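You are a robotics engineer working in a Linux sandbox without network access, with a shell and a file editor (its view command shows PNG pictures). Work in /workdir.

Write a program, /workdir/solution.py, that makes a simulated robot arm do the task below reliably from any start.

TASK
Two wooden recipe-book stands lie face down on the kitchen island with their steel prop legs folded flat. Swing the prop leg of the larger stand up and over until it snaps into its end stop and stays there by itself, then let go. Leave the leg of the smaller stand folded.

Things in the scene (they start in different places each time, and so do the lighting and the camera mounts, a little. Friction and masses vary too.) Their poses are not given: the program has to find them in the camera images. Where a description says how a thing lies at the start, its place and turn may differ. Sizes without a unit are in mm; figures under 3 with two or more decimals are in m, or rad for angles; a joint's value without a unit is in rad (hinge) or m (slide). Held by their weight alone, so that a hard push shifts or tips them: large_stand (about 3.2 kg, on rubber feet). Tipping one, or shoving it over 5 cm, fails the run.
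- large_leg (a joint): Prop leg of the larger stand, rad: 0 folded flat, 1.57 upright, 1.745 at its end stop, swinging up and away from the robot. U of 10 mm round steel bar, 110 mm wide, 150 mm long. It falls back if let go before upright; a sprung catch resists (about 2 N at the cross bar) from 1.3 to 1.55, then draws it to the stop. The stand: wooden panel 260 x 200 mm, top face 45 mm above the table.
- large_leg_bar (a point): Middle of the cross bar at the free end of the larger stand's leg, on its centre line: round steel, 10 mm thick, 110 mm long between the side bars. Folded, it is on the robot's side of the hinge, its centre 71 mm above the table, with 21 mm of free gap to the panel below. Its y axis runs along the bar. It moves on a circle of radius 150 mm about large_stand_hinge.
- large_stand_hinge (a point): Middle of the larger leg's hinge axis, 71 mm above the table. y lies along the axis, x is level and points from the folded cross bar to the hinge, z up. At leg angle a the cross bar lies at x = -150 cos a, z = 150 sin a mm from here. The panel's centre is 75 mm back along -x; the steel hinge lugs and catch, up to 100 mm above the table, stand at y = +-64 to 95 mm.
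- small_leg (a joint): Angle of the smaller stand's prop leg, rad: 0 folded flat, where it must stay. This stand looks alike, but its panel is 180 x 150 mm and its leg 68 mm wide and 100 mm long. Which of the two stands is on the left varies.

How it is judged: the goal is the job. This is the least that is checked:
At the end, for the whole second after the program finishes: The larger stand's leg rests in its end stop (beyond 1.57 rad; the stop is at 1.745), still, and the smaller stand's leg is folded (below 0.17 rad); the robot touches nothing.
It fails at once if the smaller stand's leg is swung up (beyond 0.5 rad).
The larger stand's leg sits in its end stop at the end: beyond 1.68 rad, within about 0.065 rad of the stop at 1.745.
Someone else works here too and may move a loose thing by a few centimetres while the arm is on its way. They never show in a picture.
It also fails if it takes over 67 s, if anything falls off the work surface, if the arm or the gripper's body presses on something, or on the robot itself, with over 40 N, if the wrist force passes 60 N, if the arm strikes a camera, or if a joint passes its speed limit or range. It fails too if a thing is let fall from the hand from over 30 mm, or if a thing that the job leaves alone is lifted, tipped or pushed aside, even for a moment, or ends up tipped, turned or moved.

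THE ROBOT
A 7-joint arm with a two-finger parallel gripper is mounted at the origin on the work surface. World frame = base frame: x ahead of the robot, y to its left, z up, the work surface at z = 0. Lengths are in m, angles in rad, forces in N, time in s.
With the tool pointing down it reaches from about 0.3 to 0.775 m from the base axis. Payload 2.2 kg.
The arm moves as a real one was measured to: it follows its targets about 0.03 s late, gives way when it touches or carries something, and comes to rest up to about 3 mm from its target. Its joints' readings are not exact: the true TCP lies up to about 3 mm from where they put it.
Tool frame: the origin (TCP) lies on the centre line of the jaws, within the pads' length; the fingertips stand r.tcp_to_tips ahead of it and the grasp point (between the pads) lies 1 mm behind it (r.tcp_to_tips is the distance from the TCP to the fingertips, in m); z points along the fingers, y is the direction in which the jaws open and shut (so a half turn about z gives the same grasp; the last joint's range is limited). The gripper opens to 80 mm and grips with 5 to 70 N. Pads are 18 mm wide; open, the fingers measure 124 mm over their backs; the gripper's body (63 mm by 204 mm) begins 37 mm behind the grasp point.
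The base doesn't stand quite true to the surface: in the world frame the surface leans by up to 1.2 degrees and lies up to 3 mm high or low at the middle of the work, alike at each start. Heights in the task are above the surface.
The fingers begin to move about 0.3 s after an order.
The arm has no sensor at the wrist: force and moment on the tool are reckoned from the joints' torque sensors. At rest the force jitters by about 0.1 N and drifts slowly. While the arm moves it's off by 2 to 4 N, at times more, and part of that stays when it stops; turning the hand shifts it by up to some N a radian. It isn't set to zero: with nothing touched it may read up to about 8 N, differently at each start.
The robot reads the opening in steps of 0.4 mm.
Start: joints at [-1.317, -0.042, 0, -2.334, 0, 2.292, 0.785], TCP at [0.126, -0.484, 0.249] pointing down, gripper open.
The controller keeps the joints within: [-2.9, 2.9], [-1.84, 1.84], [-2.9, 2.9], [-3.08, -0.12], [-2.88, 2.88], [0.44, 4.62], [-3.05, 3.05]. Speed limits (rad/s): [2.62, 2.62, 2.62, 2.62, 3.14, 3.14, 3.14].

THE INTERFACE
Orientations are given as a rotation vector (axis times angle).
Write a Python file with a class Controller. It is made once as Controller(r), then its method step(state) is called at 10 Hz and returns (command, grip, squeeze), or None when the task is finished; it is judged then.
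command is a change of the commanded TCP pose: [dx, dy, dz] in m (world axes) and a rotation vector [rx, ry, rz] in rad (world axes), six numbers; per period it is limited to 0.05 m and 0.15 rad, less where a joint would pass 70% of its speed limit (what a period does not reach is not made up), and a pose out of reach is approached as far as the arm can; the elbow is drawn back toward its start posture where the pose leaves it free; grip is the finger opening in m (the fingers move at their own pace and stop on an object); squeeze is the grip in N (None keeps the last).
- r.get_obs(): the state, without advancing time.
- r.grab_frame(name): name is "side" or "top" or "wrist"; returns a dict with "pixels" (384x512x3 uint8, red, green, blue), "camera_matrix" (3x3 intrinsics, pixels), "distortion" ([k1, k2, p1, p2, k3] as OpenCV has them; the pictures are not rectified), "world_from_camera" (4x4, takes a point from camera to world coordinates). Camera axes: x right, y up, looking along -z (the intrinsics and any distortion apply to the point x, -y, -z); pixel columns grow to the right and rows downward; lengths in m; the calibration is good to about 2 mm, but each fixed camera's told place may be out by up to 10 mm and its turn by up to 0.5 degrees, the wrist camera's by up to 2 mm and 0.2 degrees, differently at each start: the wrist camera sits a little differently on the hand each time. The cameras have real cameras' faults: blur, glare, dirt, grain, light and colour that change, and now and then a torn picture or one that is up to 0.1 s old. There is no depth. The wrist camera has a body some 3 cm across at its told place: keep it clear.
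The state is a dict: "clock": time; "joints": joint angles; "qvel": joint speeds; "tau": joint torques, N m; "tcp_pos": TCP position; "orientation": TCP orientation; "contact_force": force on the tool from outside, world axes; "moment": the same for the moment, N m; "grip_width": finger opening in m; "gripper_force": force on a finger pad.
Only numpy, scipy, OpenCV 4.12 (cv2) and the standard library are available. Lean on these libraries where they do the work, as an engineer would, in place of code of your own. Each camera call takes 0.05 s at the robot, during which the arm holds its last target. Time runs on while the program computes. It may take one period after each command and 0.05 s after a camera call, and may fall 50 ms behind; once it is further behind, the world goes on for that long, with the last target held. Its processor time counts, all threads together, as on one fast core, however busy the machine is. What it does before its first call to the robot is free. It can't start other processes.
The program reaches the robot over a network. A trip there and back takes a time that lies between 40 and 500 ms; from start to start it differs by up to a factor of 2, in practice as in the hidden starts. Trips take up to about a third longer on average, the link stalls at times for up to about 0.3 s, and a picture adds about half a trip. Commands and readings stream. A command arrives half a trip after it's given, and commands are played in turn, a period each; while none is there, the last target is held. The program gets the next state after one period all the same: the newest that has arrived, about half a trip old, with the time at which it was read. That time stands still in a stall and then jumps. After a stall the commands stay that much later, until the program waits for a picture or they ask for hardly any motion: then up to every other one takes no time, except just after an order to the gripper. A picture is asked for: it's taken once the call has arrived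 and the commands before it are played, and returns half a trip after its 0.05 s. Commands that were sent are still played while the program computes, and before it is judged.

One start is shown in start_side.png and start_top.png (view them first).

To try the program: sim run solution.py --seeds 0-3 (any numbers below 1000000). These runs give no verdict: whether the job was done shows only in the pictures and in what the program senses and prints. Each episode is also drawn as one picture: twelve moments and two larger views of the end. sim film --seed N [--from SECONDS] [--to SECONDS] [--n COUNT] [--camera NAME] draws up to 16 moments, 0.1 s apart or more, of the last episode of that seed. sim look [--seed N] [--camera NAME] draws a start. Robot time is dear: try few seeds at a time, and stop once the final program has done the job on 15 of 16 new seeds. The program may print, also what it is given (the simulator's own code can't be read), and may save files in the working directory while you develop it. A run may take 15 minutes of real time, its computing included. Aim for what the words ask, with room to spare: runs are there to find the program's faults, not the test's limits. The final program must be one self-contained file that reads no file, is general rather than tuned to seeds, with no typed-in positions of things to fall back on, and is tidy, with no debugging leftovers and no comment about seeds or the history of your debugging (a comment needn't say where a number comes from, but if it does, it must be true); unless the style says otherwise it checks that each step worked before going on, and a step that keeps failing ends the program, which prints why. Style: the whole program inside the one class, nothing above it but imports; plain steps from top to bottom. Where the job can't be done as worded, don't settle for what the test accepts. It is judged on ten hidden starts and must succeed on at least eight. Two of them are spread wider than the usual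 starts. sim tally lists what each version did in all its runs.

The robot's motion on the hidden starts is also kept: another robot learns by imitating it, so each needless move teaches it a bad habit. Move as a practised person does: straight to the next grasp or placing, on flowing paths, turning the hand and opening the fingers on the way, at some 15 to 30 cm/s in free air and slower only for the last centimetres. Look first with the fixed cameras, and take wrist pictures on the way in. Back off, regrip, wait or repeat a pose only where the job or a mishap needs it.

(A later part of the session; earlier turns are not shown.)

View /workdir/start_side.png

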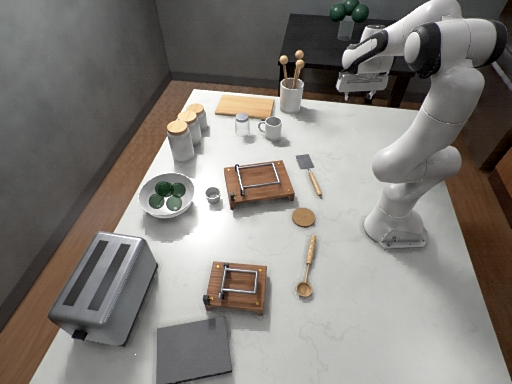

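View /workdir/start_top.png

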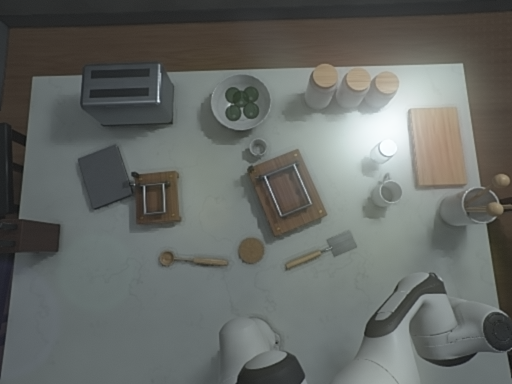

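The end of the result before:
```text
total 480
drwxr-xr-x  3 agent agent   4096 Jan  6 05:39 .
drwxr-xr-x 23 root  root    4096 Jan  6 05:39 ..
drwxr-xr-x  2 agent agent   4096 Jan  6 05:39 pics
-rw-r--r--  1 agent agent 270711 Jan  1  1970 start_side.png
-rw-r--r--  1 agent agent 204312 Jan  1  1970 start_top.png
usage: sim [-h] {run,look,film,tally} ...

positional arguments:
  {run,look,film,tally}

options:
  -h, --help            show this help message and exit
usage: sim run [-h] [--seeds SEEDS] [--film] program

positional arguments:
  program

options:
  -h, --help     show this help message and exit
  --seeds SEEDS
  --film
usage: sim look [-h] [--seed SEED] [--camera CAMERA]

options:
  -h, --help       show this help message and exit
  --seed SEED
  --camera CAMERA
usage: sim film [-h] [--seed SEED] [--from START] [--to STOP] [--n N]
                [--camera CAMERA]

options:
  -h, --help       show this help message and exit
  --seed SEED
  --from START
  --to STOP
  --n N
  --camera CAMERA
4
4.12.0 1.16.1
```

```bash
cd /workdir; for s in 0 1 2 3 4 5; do sim look --seed $s; done; sim look --seed 0 --camera wrist; ls pics; sim tally
```

```text
picture: /workdir/pics/look_1.png
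picture: /workdir/pics/look_2.png
picture: /workdir/pics/look_3.png
picture: /workdir/pics/look_4.png
picture: /workdir/pics/look_5.png
picture: /workdir/pics/look_6.png
picture: /workdir/pics/look_7.png
look_1.png
look_2.png
look_3.png
look_4.png
look_5.png
look_6.png
look_7.png
no runs yet
```

```bash
cd /workdir; python3 -c "
import cv2,numpy as np
ims=[cv2.imread(f'pics/look_{i}.png') for i in range(1,8)]
print([i.shape for i in ims])
"
```

View /workdir/pics/look_1.png

View /workdir/pics/look_7.png

```text
[(384, 512, 3), (384, 512, 3), (384, 512, 3), (384, 512, 3), (384, 512, 3), (384, 512, 3), (384, 512, 3)]
```

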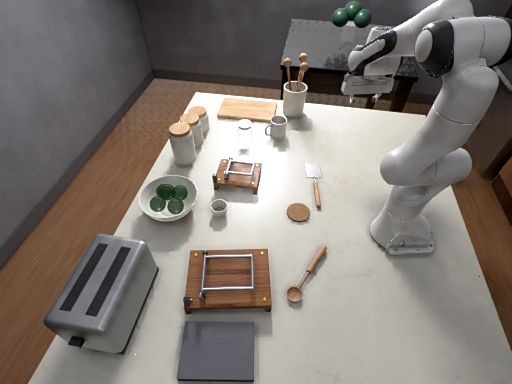

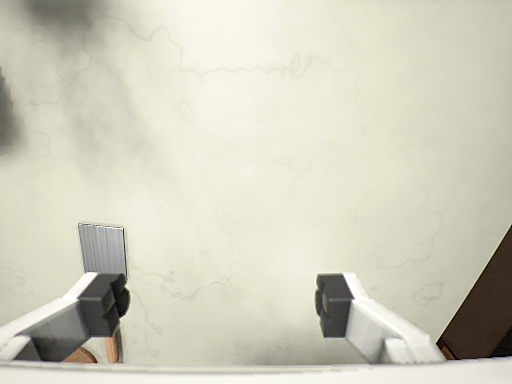

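```bash
cd /workdir; for s in 0 1 2 3 4 5 6 7 8 9 10 11; do sim look --seed $s --camera top; done >/dev/null; ls pics; python3 -c "
import cv2,numpy as np
ims=[cv2.imread(f'pics/look_{i}.png') for i in range(8,20)]
cv2.imwrite('m.png',np.vstack([np.hstack(ims[i:i+3]) for i in range(0,12,3)]))
"
```

View /workdir/m.png

```text
look_1.png
look_10.png
look_11.png
look_12.png
look_13.png
look_14.png
look_15.png
look_16.png
look_17.png
look_18.png
look_19.png
look_2.png
look_3.png
look_4.png
look_5.png
look_6.png
look_7.png
look_8.png
look_9.png
```

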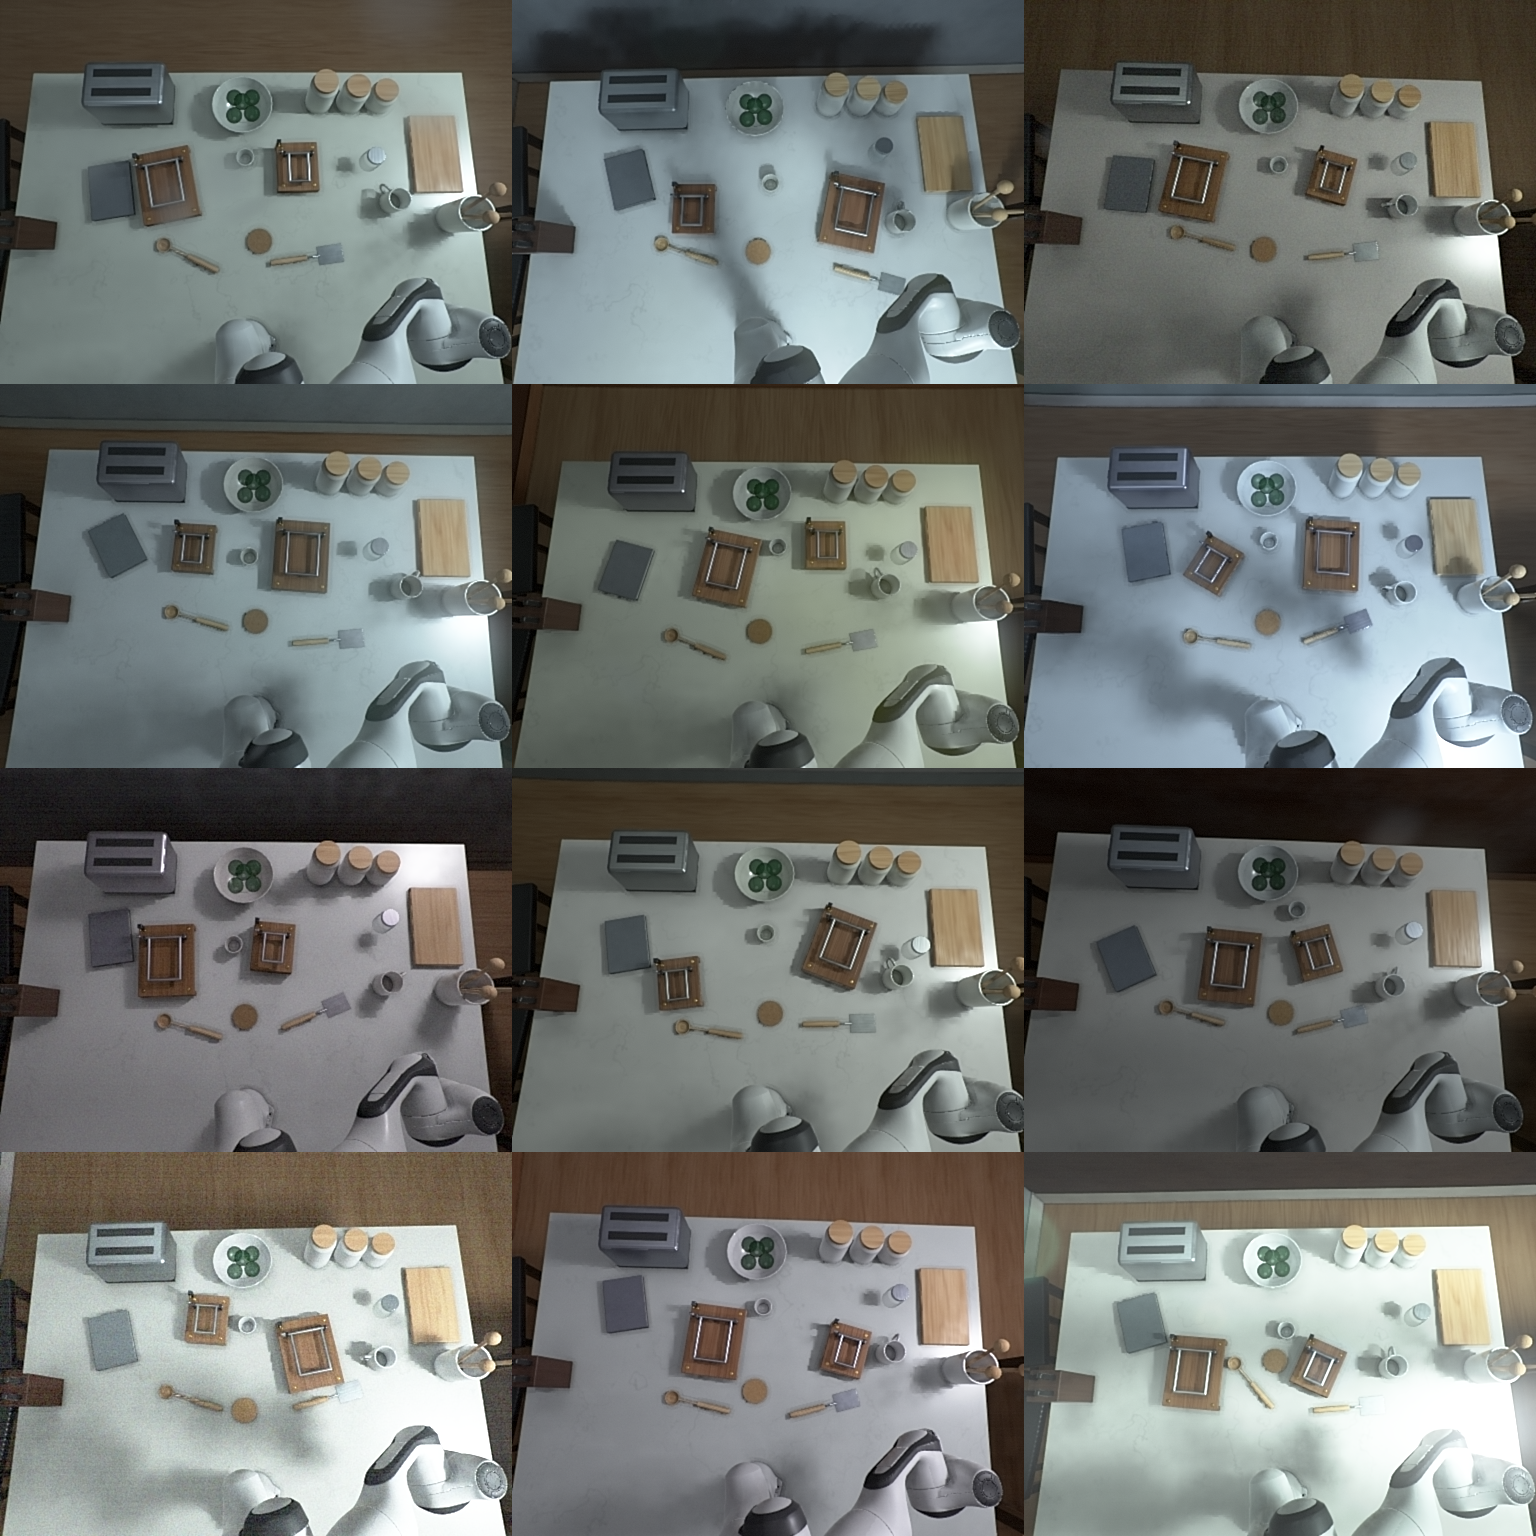

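```bash
cd /workdir; mkdir -p data; cat > cap.py <<'E'
import numpy as np, pickle, os, time
class Controller:
    def __init__(s,r):
        s.r=r
        print([a for a in dir(r) if not a.startswith('_')], r.tcp_to_tips)
        d={}
        for n in ('top','side','wrist'):
            d[n]=r.grab_frame(n); print(n, r.get_obs()['clock'])
        d['obs']=r.get_obs()
        k=len([f for f in os.listdir('/workdir/data') if f.startswith('cap')])
        pickle.dump(d,open(f'/workdir/data/cap{time.time():.3f}.pk','wb'))
        np.set_printoptions(precision=4,suppress=True)
        for n in ('top','side','wrist'):
            print(n,{k:v for k,v in d[n].items() if k!='pixels'})
        print(d['obs'])
    def step(s,st): return None
E
time sim run cap.py --seeds 0-1; ls data; sim tally
```

```text
seed 0: ran (2.99 s)
  peaks (forces smoothed over 0.04 s; joint_speed as a share of its limit): {'wrist_N': 0.08, 'joint_speed': 0.0}
  printed:
    ['Unreachable', 'get_obs', 'grab_frame', 'tcp_to_tips'] 0.008
    top 0.3833
    side 0.925
    wrist 1.525
    top {'camera_matrix': array([[341.1413,   0.    , 255.5   ],
           [  0.    , 341.1413, 191.5   ],
           [  0.    ,   0.    ,   1.    ]]), 'distortion': array([-0.05,  0.06,  0.  ,  0.  ,  0.  ]), 'world_from_camera': array([[-0.0101,  0.9802, -0.1978,  0.2775],
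           [-0.9999, -0.0105, -0.001 , -0.0296],
           [-0.0031,  0.1977,  0.9802,  1.227 ],
           [ 0.    ,  0.    ,  0.    ,  1.    ]])}
    side {'camera_matrix': array([[313.136,   0.   , 255.148],
           [  0.   , 312.776, 190.724],
           [  0.   ,   0.   ,   1.   ]]), 'distortion': array([-0.0547,  0.0615,  0.0004,  0.0008, -0.0205]), 'world_from_camera': array([[-0.986 ,  0.1248, -0.1105,  0.3749],
           [-0.1667, -0.728 ,  0.6651,  0.7339],
           [ 0.0025,  0.6742,  0.7386,  0.9436],
           [ 0.    ,  0.    ,  0.    ,  1.    ]])}
    wrist {'camera_matrix': array([[266.9867,   0.    , 255.5   ],
           [  0.    , 270.7733, 191.5   ],
           [  0.    ,   0.    ,   1.    ]]), 'distortion': array([-0.0428, -0.001 ,  0.    ,  0.    ,  0.    ]), 'world_from_camera': array([[-0.9681,  0.235 ,  0.0873,  0.1283],
           [-0.2506, -0.9077, -0.3366, -0.5601],
           [ 0.0002, -0.3477,  0.9376,  0.3332],
           [ 0.    ,  0.    ,  0.    ,  1.    ]])}
    {'clock': 1.525, 'joints': array([-1.3171, -0.0419,  0.0001, -2.336 ,  0.    ,  2.2922,  0.7854]), 'qvel': array([-0.0018,  0.0023,  0.0001,  0.0013,  0.0024, -0.0003, -0.0005]), 'tau': array([ -1.2361, -28.3336,  -1.2901,  22.8656,   0.3364,   2.9797,
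             0.1451]), 'tcp_pos': array([ 0.1254, -0.4833,  0.2485]), 'orientation': array([-2.4837,  1.9218,  0.0023]), 'contact_force': array([ 1.1862,  1.0884, -1.8133]), 'moment': array([ 0.2033, -0.1413,  0.0576]), 'gripper_force': 0.0, 'grip_width': 0.08058}
seed 1: ran (2.68 s)
  peaks (forces smoothed over 0.04 s; joint_speed as a share of its limit): {'wrist_N': 0.08, 'joint_speed': 0.0}
  printed:
    ['Unreachable', 'get_obs', 'grab_frame', 'tcp_to_tips'] 0.008
    top 0.3167
    side 0.7833
    wrist 1.2583
    top {'camera_matrix': array([[341.1413,   0.    , 255.5   ],
           [  0.    , 341.1413, 191.5   ],
           [  0.    ,   0.    ,   1.    ]]), 'distortion': array([-0.05,  0.06,  0.  ,  0.  ,  0.  ]), 'world_from_camera': array([[-0.0195,  0.9783, -0.2063,  0.2548],
           [-0.9997, -0.0216, -0.0076, -0.0176],
           [-0.0119,  0.2061,  0.9785,  1.2446],
           [ 0.    ,  0.    ,  0.    ,  1.    ]])}
    side {'camera_matrix': array([[313.136,   0.   , 255.148],
           [  0.   , 312.776, 190.724],
           [  0.   ,   0.   ,   1.   ]]), 'distortion': array([-0.0547,  0.0615,  0.0004,  0.0008, -0.0205]), 'world_from_camera': array([[-0.9912,  0.078 , -0.1069,  0.3744],
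           [-0.1295, -0.7378,  0.6625,  0.7477],
           [-0.0272,  0.6705,  0.7414,  0.9585],
           [ 0.    ,  0.    ,  0.    ,  1.    ]])}
    wrist {'camera_matrix': array([[266.9867,   0.    , 255.5   ],
           [  0.    , 270.7733, 191.5   ],
           [  0.    ,   0.    ,   1.    ]]), 'distortion': array([-0.0428, -0.001 ,  0.    ,  0.    ,  0.    ]), 'world_from_camera': array([[-0.9681,  0.235 ,  0.0873,  0.1283],
           [-0.2506, -0.9077, -0.3365, -0.5601],
           [ 0.0002, -0.3477,  0.9376,  0.3332],
           [ 0.    ,  0.    ,  0.    ,  1.    ]])}
    {'clock': 1.2583, 'joints': array([-1.3171, -0.0419,  0.0001, -2.336 ,  0.    ,  2.2922,  0.7854]), 'qvel': array([ 0.0017, -0.0002,  0.0009, -0.0011, -0.0013, -0.0005, -0.001 ]), 'tau': array([ -0.0197, -27.5172,  -0.0601,  21.3032,   0.4842,   2.4128,
             0.0798]), 'tcp_pos': array([ 0.1254, -0.4833,  0.2485]), 'orientation': array([-2.4837,  1.9218,  0.0023]), 'contact_force': array([-0.2574, -1.8111, -0.4742]), 'moment': array([ 0.0031,  0.0077, -0.0096]), 'gripper_force': 0.0, 'grip_width': 0.08058}
2 run
cap1799214044.101.pk
cap1799214044.539.pk
version 1, cap.py: 2 runs, on seeds 0-1; peak wrist force 0 N, highest fall 0 mm, largest shift of a thing to be left alone 0 mm
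The program as it stands hasn't run.

real	0m3.758s
user	0m0.017s
sys	0m0.013s
```

```bash
cd /workdir; python3 -c "
import cv2,numpy as np,pickle,glob
out=[]
for f,(a,b) in zip(sorted(glob.glob('data/cap*')),[((165,185),(228,280)),((340,210),(258,180))]):
    d=pickle.load(open(f,'rb'))
    row=[]
    for n,c in (('top',a),('side',b)):
        im=d[n]['pixels'][:,:,::-1]
        row.append(cv2.resize(im[c[1]-55:c[1]+55,c[0]-60:c[0]+60],None,fx=6,fy=6,interpolation=cv2.INTER_CUBIC))
    out.append(np.hstack(row))
cv2.imwrite('m.png',np.vstack(out))
"
```

View /workdir/m.png

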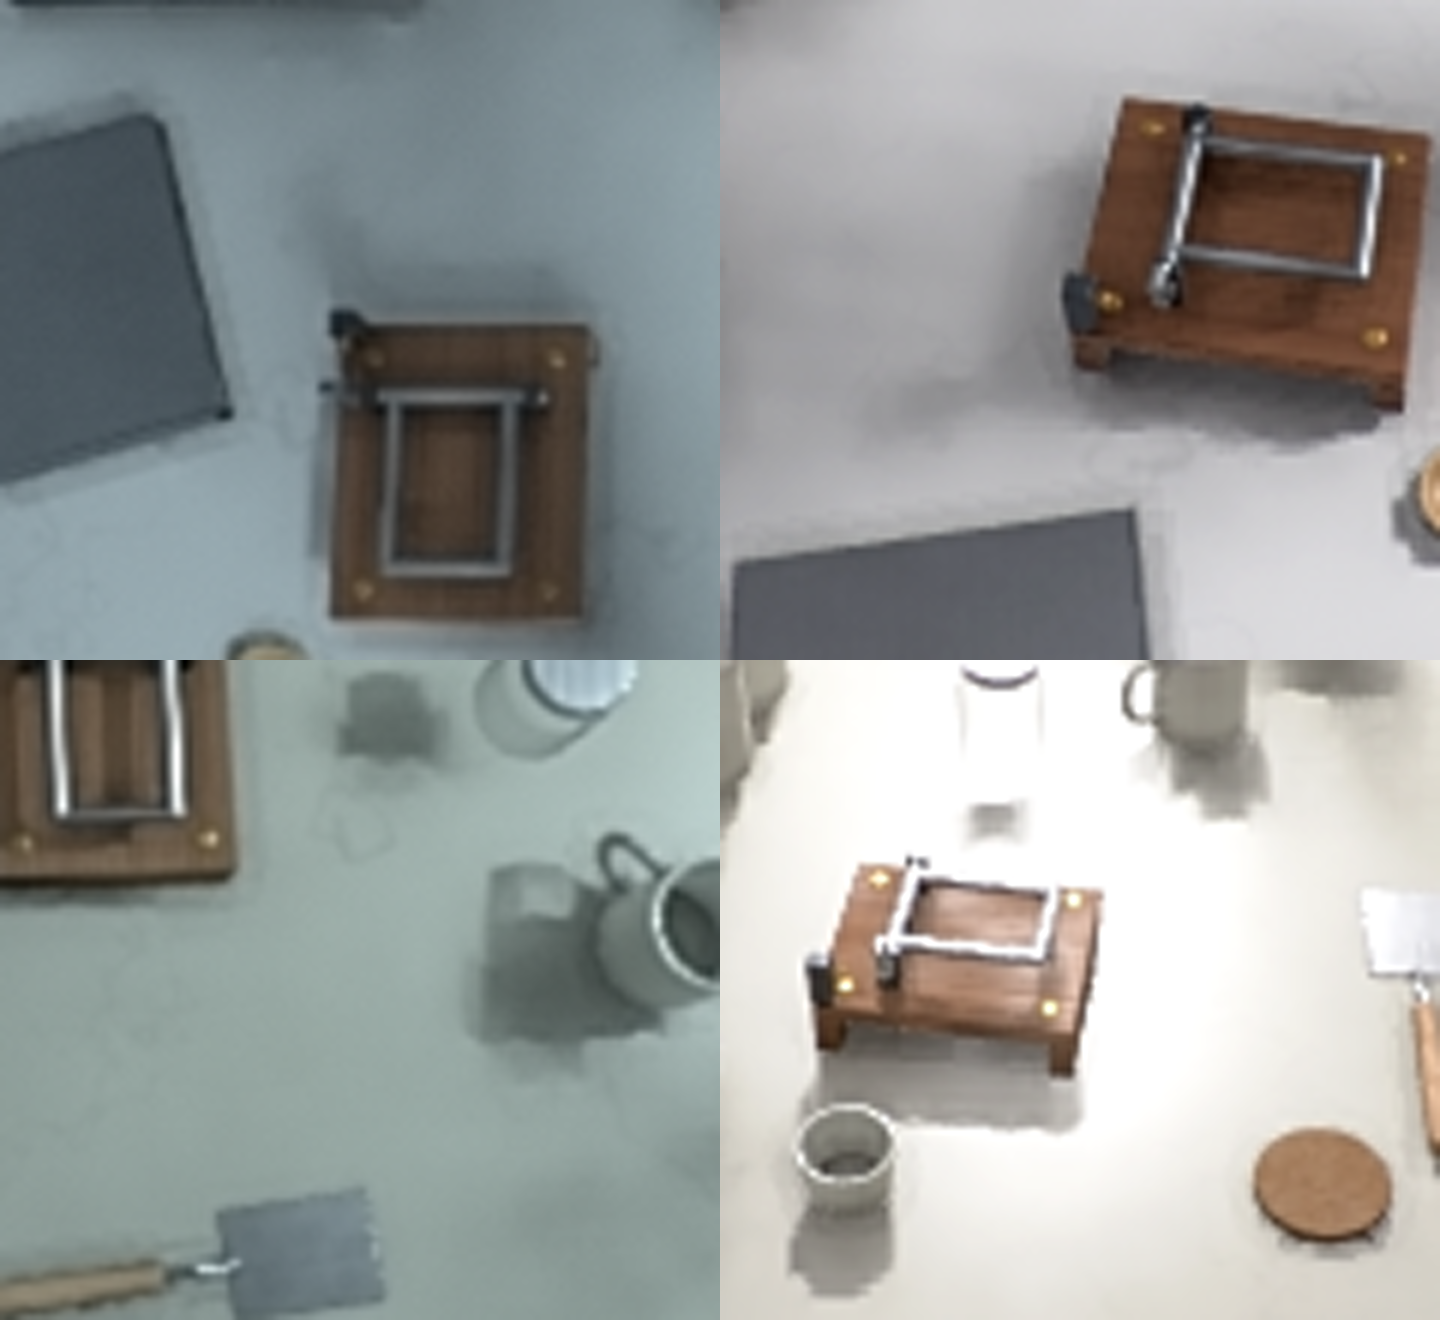

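```bash
cd /workdir; cat > vis.py <<'E'
import cv2, numpy as np
from scipy.spatial.transform import Rotation
class V:
    PANEL_Z=0.045; LEG_Z=0.071; LEG_LENGTH=0.150; LEG_HALF=0.055; BAR_R=0.005
    PANEL_X=(-0.055,0.205); PANEL_HALF=0.100
    @staticmethod
    def project(frame, points):
        pose = frame["world_from_camera"]
        p = (points.reshape(-1, 3) - pose[:3, 3]) @ pose[:3, :3] * [1, -1, -1]
        k1,k2,p1,p2,k3=frame["distortion"]
        x,y=p[:,0]/p[:,2],p[:,1]/p[:,2]
        r2=np.minimum(x*x+y*y,2.0)
        g=1+r2*(k1+r2*(k2+r2*k3))
        d=np.stack([x*g+2*p1*x*y+p2*(r2+2*x*x), y*g+p1*(r2+2*y*y)+2*p2*x*y],-1)
        K=frame["camera_matrix"]
        return (d*np.diag(K)[:2]+K[:2,2]).reshape(points.shape[:-1]+(2,))
    @staticmethod
    def redness(frame):
        c=np.log(cv2.GaussianBlur(frame["pixels"].astype(np.float32),(0,0),0.7)+8)
        return c[...,0]-0.5*(c[...,1]+c[...,2])
    def templates(s,yaw,cell):
        n=int(0.26/cell)
        gx,gy=np.mgrid[-n:n+1,-n:n+1]*cell
        x=gx*np.cos(yaw)+gy*np.sin(yaw); y=-gx*np.sin(yaw)+gy*np.cos(yaw)
        dp=np.maximum(np.abs(x-0.075)-0.13,np.abs(y)-0.1)
        dl=np.abs(np.maximum(np.abs(x-0.075)-0.075,np.abs(y)-0.055))
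        def k(a,b): return (a/a.sum()-b/b.sum()).astype(np.float32)
        return k((dp<-0.002)&(dp>-0.016),(dp>0.004)&(dp<0.018)), k((dl>0.007)&(dl<0.016),dl<0.004)
    def search(s,frame,lo,hi,yaws,cell=0.004):
        red=s.redness(frame)
        gx,gy=np.mgrid[lo[0]:hi[0]:cell,lo[1]:hi[1]:cell]
        maps=[]
        for z in (s.PANEL_Z,s.LEG_Z):
            uv=s.project(frame,np.stack([gx,gy,np.full_like(gx,z)],-1)).astype(np.float32)
            maps.append(cv2.remap(red,uv,None,cv2.INTER_LINEAR,borderMode=cv2.BORDER_REPLICATE))
        best=[]
        for yaw in yaws:
            a,b=[np.maximum(cv2.filter2D(m,-1,t),0) for m,t in zip(maps,s.templates(yaw,cell))]
            sc=np.sqrt(a*b)
            i=np.unravel_index(sc.argmax(),sc.shape)
            best.append((sc[i],gx[i],gy[i],yaw,a[i],b[i],sc))
        b=max(best,key=lambda t:t[0])
        allsc=np.max([t[-1] for t in best],0)
        second=allsc[np.hypot(gx-b[1],gy-b[2])>0.03].max()
        return b[:-1],second
def draw(frame,x,y,yaw,z=0.071):
    im=np.ascontiguousarray(frame['pixels'][:,:,::-1])
    R=Rotation.from_rotvec([0,0,yaw]).as_matrix()
    for P in ([[0,-.055,0],[0,.055,0],[.15,.055,0],[.15,-.055,0]],[[-.055,-.1,-.026],[-.055,.1,-.026],[.205,.1,-.026],[.205,-.1,-.026]]):
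        uv=V.project(frame,np.array(P)@R.T+[x,y,z])
        cv2.polylines(im,[np.int32(uv*16)],True,(0,255,0),1,cv2.LINE_AA,4)
    return im
if __name__=='__main__':
    import pickle,glob,time
    f=pickle.load(open(sorted(glob.glob('data/cap*'))[0],'rb'))['top']
    out=[]
    for i in range(8,20):
        f=dict(f,pixels=cv2.imread(f'pics/look_{i}.png')[:,:,::-1].copy())
        t=time.process_time()
        b,sec=V().search(f,(0.15,-0.65),(0.95,0.65),np.radians(np.arange(-60,61,4)))
        print(np.round(b,3),round(sec,3),time.process_time()-t)
        out.append(draw(f,*b[1:4])[80:280])
    cv2.imwrite('m.png',np.vstack([np.hstack(out[i:i+3]) for i in range(0,12,3)]))
E
python3 vis.py
```

View /workdir/m.png

```text
[0.192 0.47  0.302 0.209 0.271 0.136] 0.091 0.2859125200000001
[ 0.2    0.354 -0.29  -0.209  0.265  0.15 ] 0.094 0.19432308999999992
[ 0.277  0.482  0.318 -0.209  0.328  0.233] 0.12 0.19399008899999992
[ 0.143  0.506 -0.166 -0.14   0.203  0.1  ] 0.072 0.19570597099999998
[ 0.206  0.47   0.154 -0.209  0.263  0.162] 0.096 0.19419181900000004
[ 0.174  0.51  -0.194 -0.07   0.257  0.118] 0.073 0.19558564
[0.278 0.442 0.314 0.    0.338 0.229] 0.136 0.196815741
[ 0.208  0.486 -0.242 -0.419  0.256  0.169] 0.099 0.19594614099999985
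[ 0.226  0.414  0.178 -0.14   0.275  0.186] 0.1 0.19672015100000007
[ 0.197  0.398 -0.21   0.14   0.242  0.16 ] 0.093 0.19505496099999986
[ 0.271  0.45   0.194 -0.14   0.328  0.223] 0.122 0.19212087799999988
[ 0.162  0.338  0.302 -0.07   0.208  0.127] 0.077 0.19331952900000005
```

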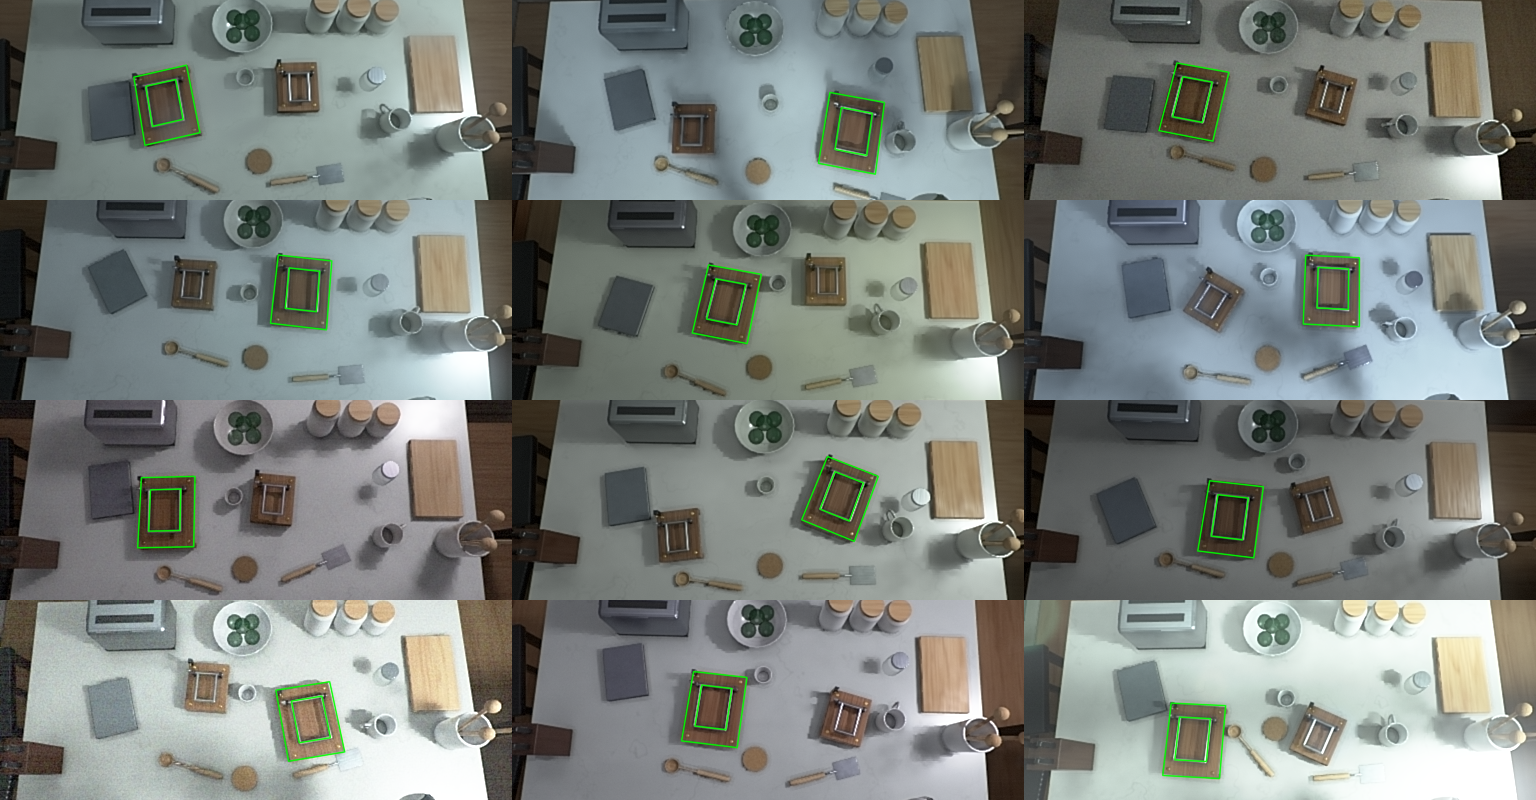

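```bash
cd /workdir; (sed '/^def draw/,$d' vis.py; cat <<'E'
import pickle,time
class Controller(V):
    def __init__(s,r):
        s.r=r; s.g=s.run(); s.grip=0.05; s.log={'st':[],'fr':[]}
    def step(s,st):
        s.st=st; s.log['st'].append(st)
        return next(s.g,None)
    def go(s,p,R):
        c=np.r_[p-s.p,(R*s.R.inv()).as_rotvec()]; s.p,s.R=p,R
        return c,s.grip,20
    def grab(s,n):
        f=s.r.grab_frame(n); s.log['fr'].append((n,f,s.r.get_obs())); return f
    def run(s):
        s.p=s.st['tcp_pos'].copy(); s.R=Rotation.from_rotvec(s.st['orientation'])
        b,sec=s.search(s.grab('top'),(0.15,-0.65),(0.95,0.65),np.radians(np.arange(-60,61,4)))
        _,x,y,yaw=b[:4]; print(np.round(b,3),sec); s.log['top']=b
        d=np.arctan2(y,x)-yaw
        head=yaw+(-1 if d<0.3 else 1)*np.pi/2
        xt=s.R.apply([1,0,0]); h0=np.arctan2(xt[1],xt[0])
        p0=s.p; p1=np.array([x,y,0.171]); mid=(p0+p1)/2; c=mid.copy(); r=np.hypot(*mid[:2]); c[:2]*=1+2*max(0,0.39-r)/r
        n=int(max(np.linalg.norm(p1-p0)/0.2,abs(head-h0)/0.85)*10)
        for t in np.linspace(0,1,n+1)[1:]:
            u=t*t*(3-2*t)
            yield s.go((1-u)**2*p0+2*u*(1-u)*c+u*u*p1,Rotation.from_euler('xz',[np.pi,h0+u*(head-h0)]))
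        s.grab('wrist'); o=s.r.get_obs(); print(o['clock'],o['tcp_pos']-s.p,o['joints'],(Rotation.from_rotvec(o['orientation'])*s.R.inv()).as_rotvec())
        s.grab('wrist'); o=s.r.get_obs(); print(o['clock'],o['tcp_pos']-s.p)
        s.grab('top')
        pickle.dump(s.log,open(f'/workdir/data/hov_{x:.3f}_{y:.3f}.pk','wb'))
E
) > hov.py; sim run hov.py --seeds 0-3; python3 -c "
from vis import *
import pickle,glob
out=[]
for f in sorted(glob.glob('data/hov*')):
    l=pickle.load(open(f,'rb')); b=l['top']
    out.append(np.hstack([l['fr'][1][1]['pixels'][:,:,::-1],draw(l['fr'][2][1],*b[1:4]),draw(l['fr'][3][1],*b[1:4])]))
cv2.imwrite('m.png',np.vstack(out))
"
```

View /workdir/m.png

```text
seed 0: ran (7.88 s, 0.24 s of it while the program computed)
  peaks (forces smoothed over 0.04 s; joint_speed as a share of its limit): {'wrist_N': 2.88, 'joint_speed': 0.28}
  printed:
    [0.2   0.474 0.274 0.209 0.272 0.147] 0.094538964
    5.3583 [ 2.71035225e-05 -1.39123183e-03  2.36561346e-04] [ 0.14440485  0.23361289  0.37822295 -2.22663085 -0.13369445  2.44292349
     -0.37731542] [ 0.00128192 -0.00278553 -0.00189209]
    5.9 [ 2.84701767e-05 -1.39346072e-03  2.37126938e-04]
seed 1: ran (4.93 s, 0.25 s of it while the program computed)
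  peaks (forces smoothed over 0.04 s; joint_speed as a share of its limit): {'wrist_N': 1.61, 'joint_speed': 0.35}
  printed:
    [ 0.2    0.354 -0.29  -0.209  0.266  0.15 ] 0.094423376
    2.5417 [-0.00024018 -0.00022364  0.00025438] [-0.96982842 -0.0037733   0.28283062 -2.53304856  0.00293936  2.5296154
      1.87942272] [ 0.00037036 -0.00055116 -0.00319523]
    2.9833 [-0.00026988 -0.00026193  0.00025592]
seed 2: ran (8.1 s, 0.26 s of it while the program computed)
  peaks (forces smoothed over 0.04 s; joint_speed as a share of its limit): {'wrist_N': 1.3, 'joint_speed': 0.22}
  printed:
    [ 0.274  0.482  0.302 -0.209  0.324  0.233] 0.12336866
    5.5667 [ 0.00023478 -0.00159453 -0.00024993] [ 0.18437542  0.29110829  0.37814833 -2.14679448 -0.16203778  2.41443385
      0.09507005] [ 0.00025686 -0.00288451 -0.00178083]
    6.1 [ 0.00023201 -0.0015876  -0.0002478 ]
seed 3: ran (6.3 s, 0.26 s of it while the program computed)
  peaks (forces smoothed over 0.04 s; joint_speed as a share of its limit): {'wrist_N': 1.62, 'joint_speed': 0.29}
  printed:
    [ 0.142  0.498 -0.162 -0.07   0.205  0.099] 0.07065504
    3.6667 [ 8.18812148e-05 -7.36414840e-04 -3.90397562e-05] [-0.66117961  0.17176901  0.34303372 -2.3089903  -0.09083695  2.47149769
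      2.17695149] [ 0.00028205 -0.00280543 -0.00263641]
    4.2583 [ 1.01236934e-04 -6.71075807e-04 -4.13013942e-05]
seed 0 drawn, picture: /workdir/pics/film_6_0.png
seed 1 drawn, picture: /workdir/pics/film_6_1.png
seed 2 drawn, picture: /workdir/pics/film_6_2.png
seed 3 drawn, picture: /workdir/pics/film_6_3.png
4 run
```

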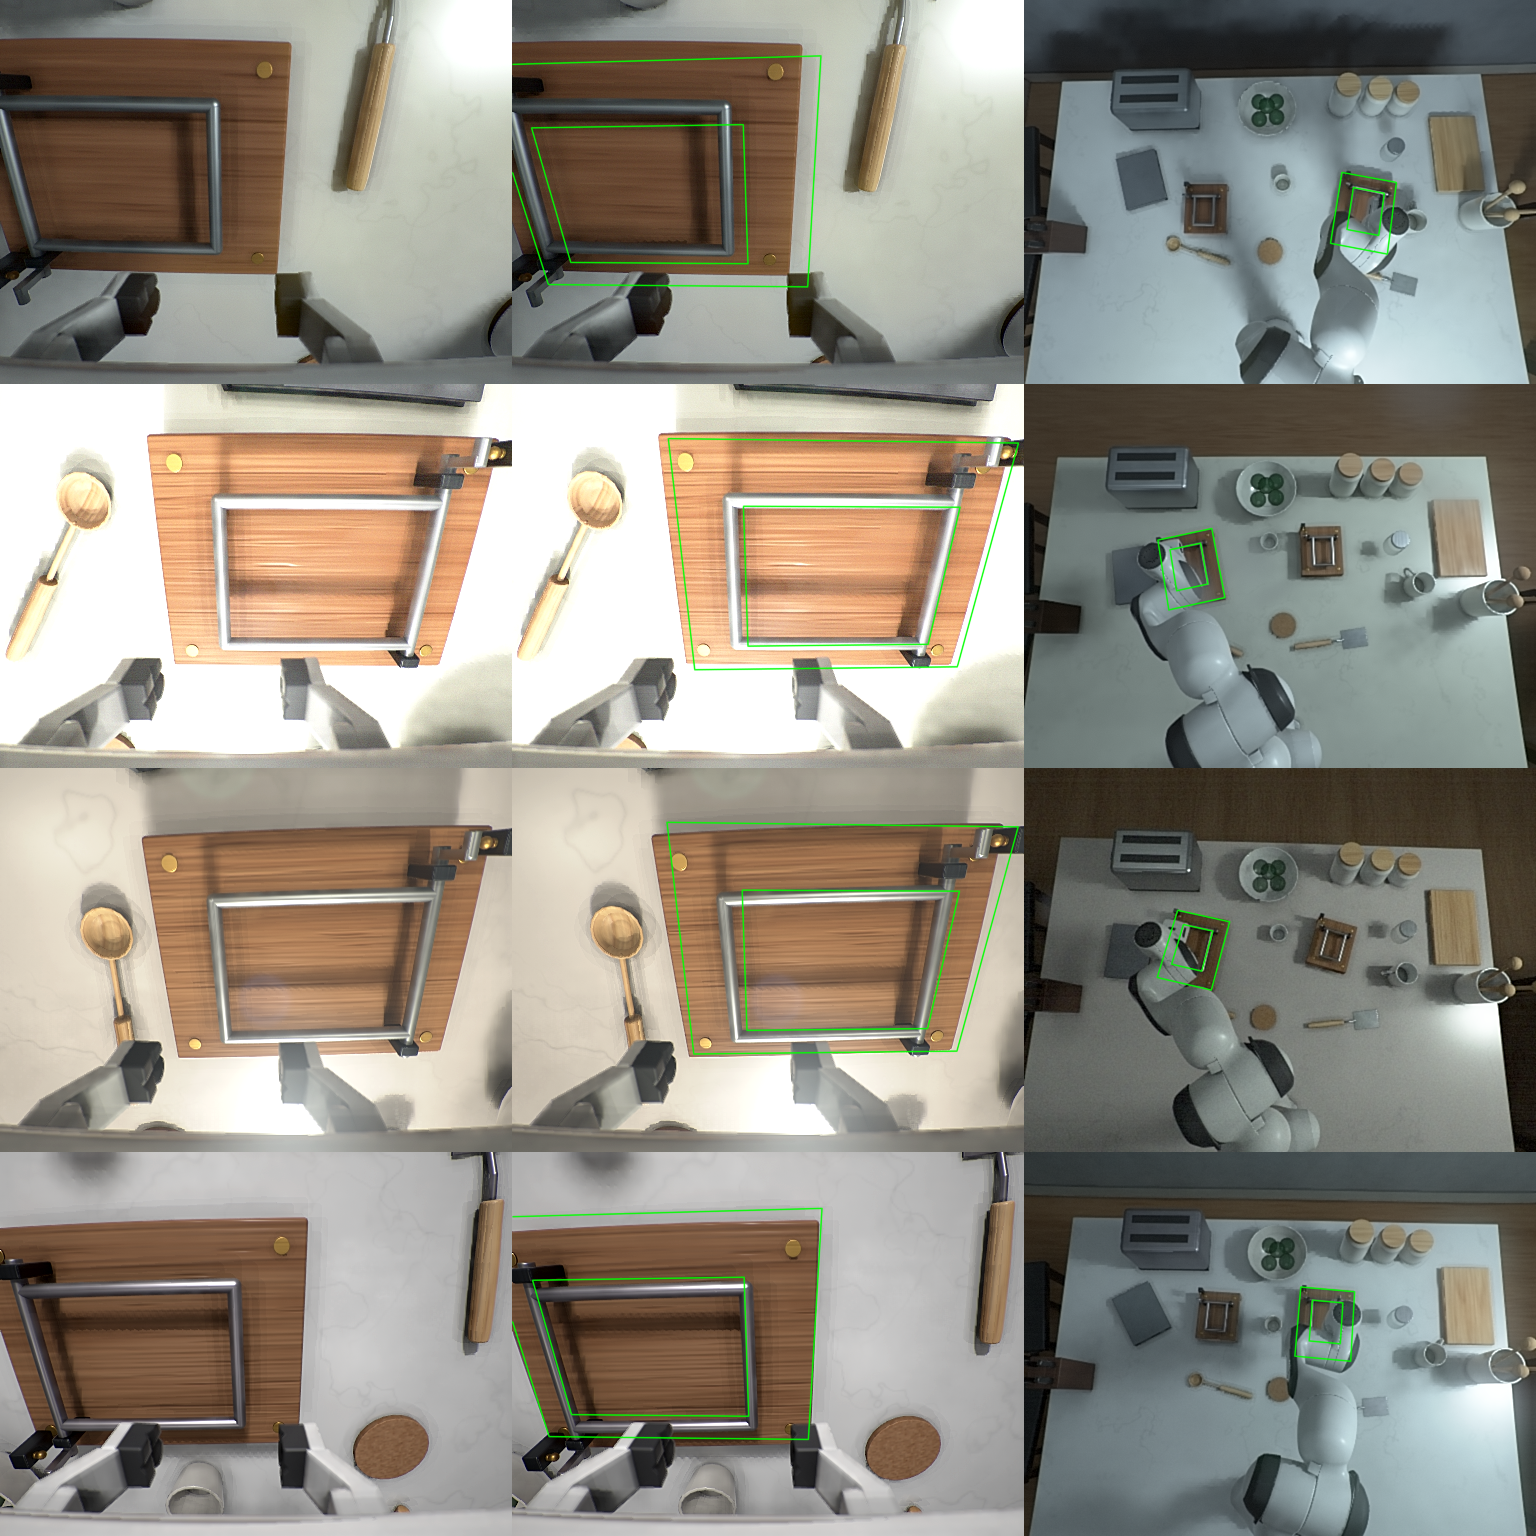

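```bash
cd /workdir; cat > fit.py <<'E'
from vis import *
from scipy.optimize import least_squares
from scipy.ndimage import gaussian_filter1d
class F(V):
    def model(s):
        rows=[]
        for y in np.linspace(-0.042,0.042,16):
            rows+= [(0,y,0,1,0,0,1),(0.15,y,0,1,0,0,1)]
        for x in np.linspace(0.014,0.136,16):
            rows+= [(x,0.055,0,0,1,0,1),(x,-0.055,0,0,1,0,1)]
        for y in np.linspace(-0.09,0.09,16): rows+=[(-0.055,y,-0.026,-1,0,0,0)]
        for x in np.linspace(-0.045,0.12,16): rows+=[(x,0.1,-0.026,0,1,0,0),(x,-0.1,-0.026,0,-1,0,0)]
        r=np.array(rows); return r[:,:3],r[:,3:6],r[:,6]>0
    def place(s,q,P):
        return P@Rotation.from_euler('xyz',q[3:]).as_matrix().T+q[:3]
    def refine(s,frame,q,usepanel=True):
        red=s.redness(frame); P,N,bar=s.model()
        t=np.arange(-32,33)*0.0005
        for reach in (0.008,0.003):
            uv=s.project(frame,s.place(q,P[:,None]+t[:,None]*N[:,None])).astype(np.float32)
            prof=cv2.remap(red,uv,None,cv2.INTER_LINEAR,borderValue=np.nan)
            g=gaussian_filter1d(prof,1.5,axis=1,order=1)
            resp=np.where(bar[:,None],np.sqrt(np.maximum(-np.roll(g,10,1),0)*np.maximum(np.roll(g,-10,1),0)),-g)
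            resp=np.nan_to_num(resp)*(np.abs(t)<=reach)
            k=resp.argmax(1); st=resp.max(1)
            ok=st>0.3*np.median(st)
            if not usepanel: ok&=bar
            i=np.arange(len(P))
            seen=uv[i,k]; 
            T=np.cross(N,[0,0,1]); tan=s.project(frame,s.place(q,P+0.001*T))-uv[:,32]
            nrm=tan[:,::-1]*[1,-1]/np.linalg.norm(tan,axis=1)[:,None]
            def res(v):
                return np.r_[((s.project(frame,s.place(v,P))-seen)*nrm).sum(1)[ok],v[3:5]/0.02]
            sol=least_squares(res,q,loss='cauchy',f_scale=0.7,x_scale=[.001]*3+[.01]*3,max_nfev=20)
            q=sol.x
        e=((s.project(frame,s.place(q,P))-seen)*nrm).sum(1)
        return q,ok,e,seen,bar,t[k]
if __name__=='__main__':
    import pickle,glob,time
    np.set_printoptions(precision=4,suppress=True,linewidth=160)
    out=[];s=F()
    for f in sorted(glob.glob('data/hov*')):
        l=pickle.load(open(f,'rb')); b=l['top']; row=[]
        for j in (1,2):
            fr=l['fr'][j][1]; t0=time.process_time()
            c,sec=s.search(fr,np.array(b[1:3])-[0.16,0.22],np.array(b[1:3])+[0.3,0.22],b[3]+np.radians(np.arange(-18,19,3)))
            t1=time.process_time()
            for up in (False,True):
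                q,ok,e,seen,bar,tk=s.refine(fr,np.array([c[1],c[2],0.071,0,0,c[3]]),up)
                print(np.round(c[0],2),np.round(sec,2),q,s.place(q,np.array([.15,0,0])),(ok&(abs(e)<1.5))[bar].mean(),(ok&(abs(e)<1.5))[~bar].mean(),np.std(e[ok&(abs(e)<1.5)]).round(2))
            print('   ',[np.median(x).round(4) for x in (tk[0:32:2],tk[1:32:2],tk[32:64:2],tk[33:64:2],tk[64:80],tk[80::2],tk[81::2])],t1-t0,time.process_time()-t1)
        im=cv2.resize(draw(fr,q[0],q[1],q[5],q[2]),None,fx=1.5,fy=1.5)
        for p,o,ee in zip(seen,ok,e): cv2.circle(im,tuple(np.int32((p+.5)*1.5)),2,(255,0,0) if o and abs(ee)<1.5 else (0,0,255),-1)
        r=cv2.resize(np.uint8(np.clip(s.redness(fr)*250+60,0,255)),None,fx=1.5,fy=1.5)
        out.append(np.hstack([im,cv2.cvtColor(r,cv2.COLOR_GRAY2BGR)])[:470])
    cv2.imwrite('m.png',np.vstack(out))
E
python3 fit.py
```

View /workdir/m.png

```text
0.44 0.26 [ 0.3655 -0.3035  0.0686  0.0025 -0.0234 -0.2395] [ 0.5112 -0.3391  0.0721] 0.921875 0.0 0.13
0.44 0.26 [ 0.3659 -0.3031  0.0653  0.0119 -0.0412 -0.2399] [ 0.5115 -0.3387  0.0715] 0.9375 0.7083333333333334 0.48
    [np.float64(0.0), np.float64(0.0), np.float64(0.0002), np.float64(0.0), np.float64(0.0), np.float64(-0.0025), np.float64(-0.0005)] 0.04423091400000001 0.04120702199999993
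0.44 0.26 [ 0.3656 -0.3035  0.0684  0.0033 -0.0239 -0.2395] [ 0.5112 -0.339   0.072 ] 0.921875 0.0 0.12
0.44 0.26 [ 0.366  -0.3031  0.0656  0.0143 -0.038  -0.2402] [ 0.5116 -0.3387  0.0713] 0.9375 0.7916666666666666 0.54
    [np.float64(0.0), np.float64(0.0), np.float64(0.0005), np.float64(0.0), np.float64(0.0), np.float64(-0.002), np.float64(-0.0005)] 0.04153359199999995 0.033421525999999924
0.37 0.2 [ 0.4647  0.2758  0.0751  0.0038 -0.0017  0.2065] [0.6115 0.3066 0.0753] 1.0 0.0 0.24
0.37 0.2 [ 0.4641  0.2753  0.0703  0.0008 -0.0389  0.2054] [0.6109 0.3059 0.0761] 0.9375 0.6666666666666666 0.43
    [np.float64(0.0), np.float64(-0.0005), np.float64(0.0), np.float64(-0.0005), np.float64(0.0), np.float64(-0.0002), np.float64(-0.003)] 0.04288718300000016 0.03355938599999986
0.38 0.2 [ 0.4647  0.2761  0.0753  0.0095 -0.0012  0.2053] [0.6116 0.3066 0.0755] 0.984375 0.0 0.15
0.38 0.2 [ 0.4642  0.2754  0.0702 -0.0007 -0.0394  0.205 ] [0.6109 0.3059 0.0761] 0.921875 0.6666666666666666 0.42
    [np.float64(0.0), np.float64(-0.0005), np.float64(0.0), np.float64(-0.0005), np.float64(0.0), np.float64(-0.0005), np.float64(-0.003)] 0.04581054600000001 0.031588244000000154
0.29 0.17 [ 0.4704  0.2985  0.0728  0.0055 -0.0136 -0.1767] [0.618  0.2722 0.0749] 0.921875 0.0 0.18
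0.29 0.17 [ 0.4697  0.2981  0.0691  0.0128 -0.0443 -0.1743] [0.6173 0.2721 0.0757] 0.875 0.8125 0.43
    [np.float64(0.0), np.float64(-0.0005), np.float64(0.0), np.float64(-0.0005), np.float64(0.0), np.float64(-0.0002), np.float64(-0.0023)] 0.046223026000000056 0.028111331999999933
0.3 0.17 [ 0.4704  0.2987  0.0728  0.0072 -0.0141 -0.1769] [0.618  0.2723 0.0749] 0.96875 0.0 0.2
0.3 0.17 [ 0.4697  0.2982  0.0692  0.0128 -0.0437 -0.1746] [0.6173 0.2722 0.0757] 0.90625 0.8125 0.44
    [np.float64(0.0), np.float64(-0.0005), np.float64(0.0), np.float64(-0.0005), np.float64(0.0), np.float64(-0.0002), np.float64(-0.0025)] 0.04391610300000015 0.02880380299999996
0.38 0.2 [ 0.4964 -0.1549  0.0731  0.0047 -0.017  -0.0537] [ 0.6462 -0.163   0.0757] 0.921875 0.0 0.18
0.38 0.2 [ 0.4968 -0.1541  0.0684  0.0107 -0.0459 -0.055 ] [ 0.6464 -0.1624  0.0752] 0.859375 0.8125 0.56
    [np.float64(0.0), np.float64(-0.0005), np.float64(0.0002), np.float64(-0.0005), np.float64(0.0), np.float64(-0.0018), np.float64(-0.0005)] 0.04189310199999996 0.03345383600000007
0.38 0.2 [ 0.4965 -0.1549  0.0732  0.0031 -0.016  -0.0535] [ 0.6462 -0.163   0.0756] 0.921875 0.0 0.22
0.38 0.2 [ 0.4968 -0.154   0.0686  0.0105 -0.0438 -0.0556] [ 0.6465 -0.1623  0.0751] 0.890625 0.7916666666666666 0.59
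    [np.float64(0.0), np.float64(-0.0005), np.float64(0.0002), np.float64(-0.0002), np.float64(0.0), np.float64(-0.0012), np.float64(-0.0005)] 0.04297369299999998 0.03142470399999997
```

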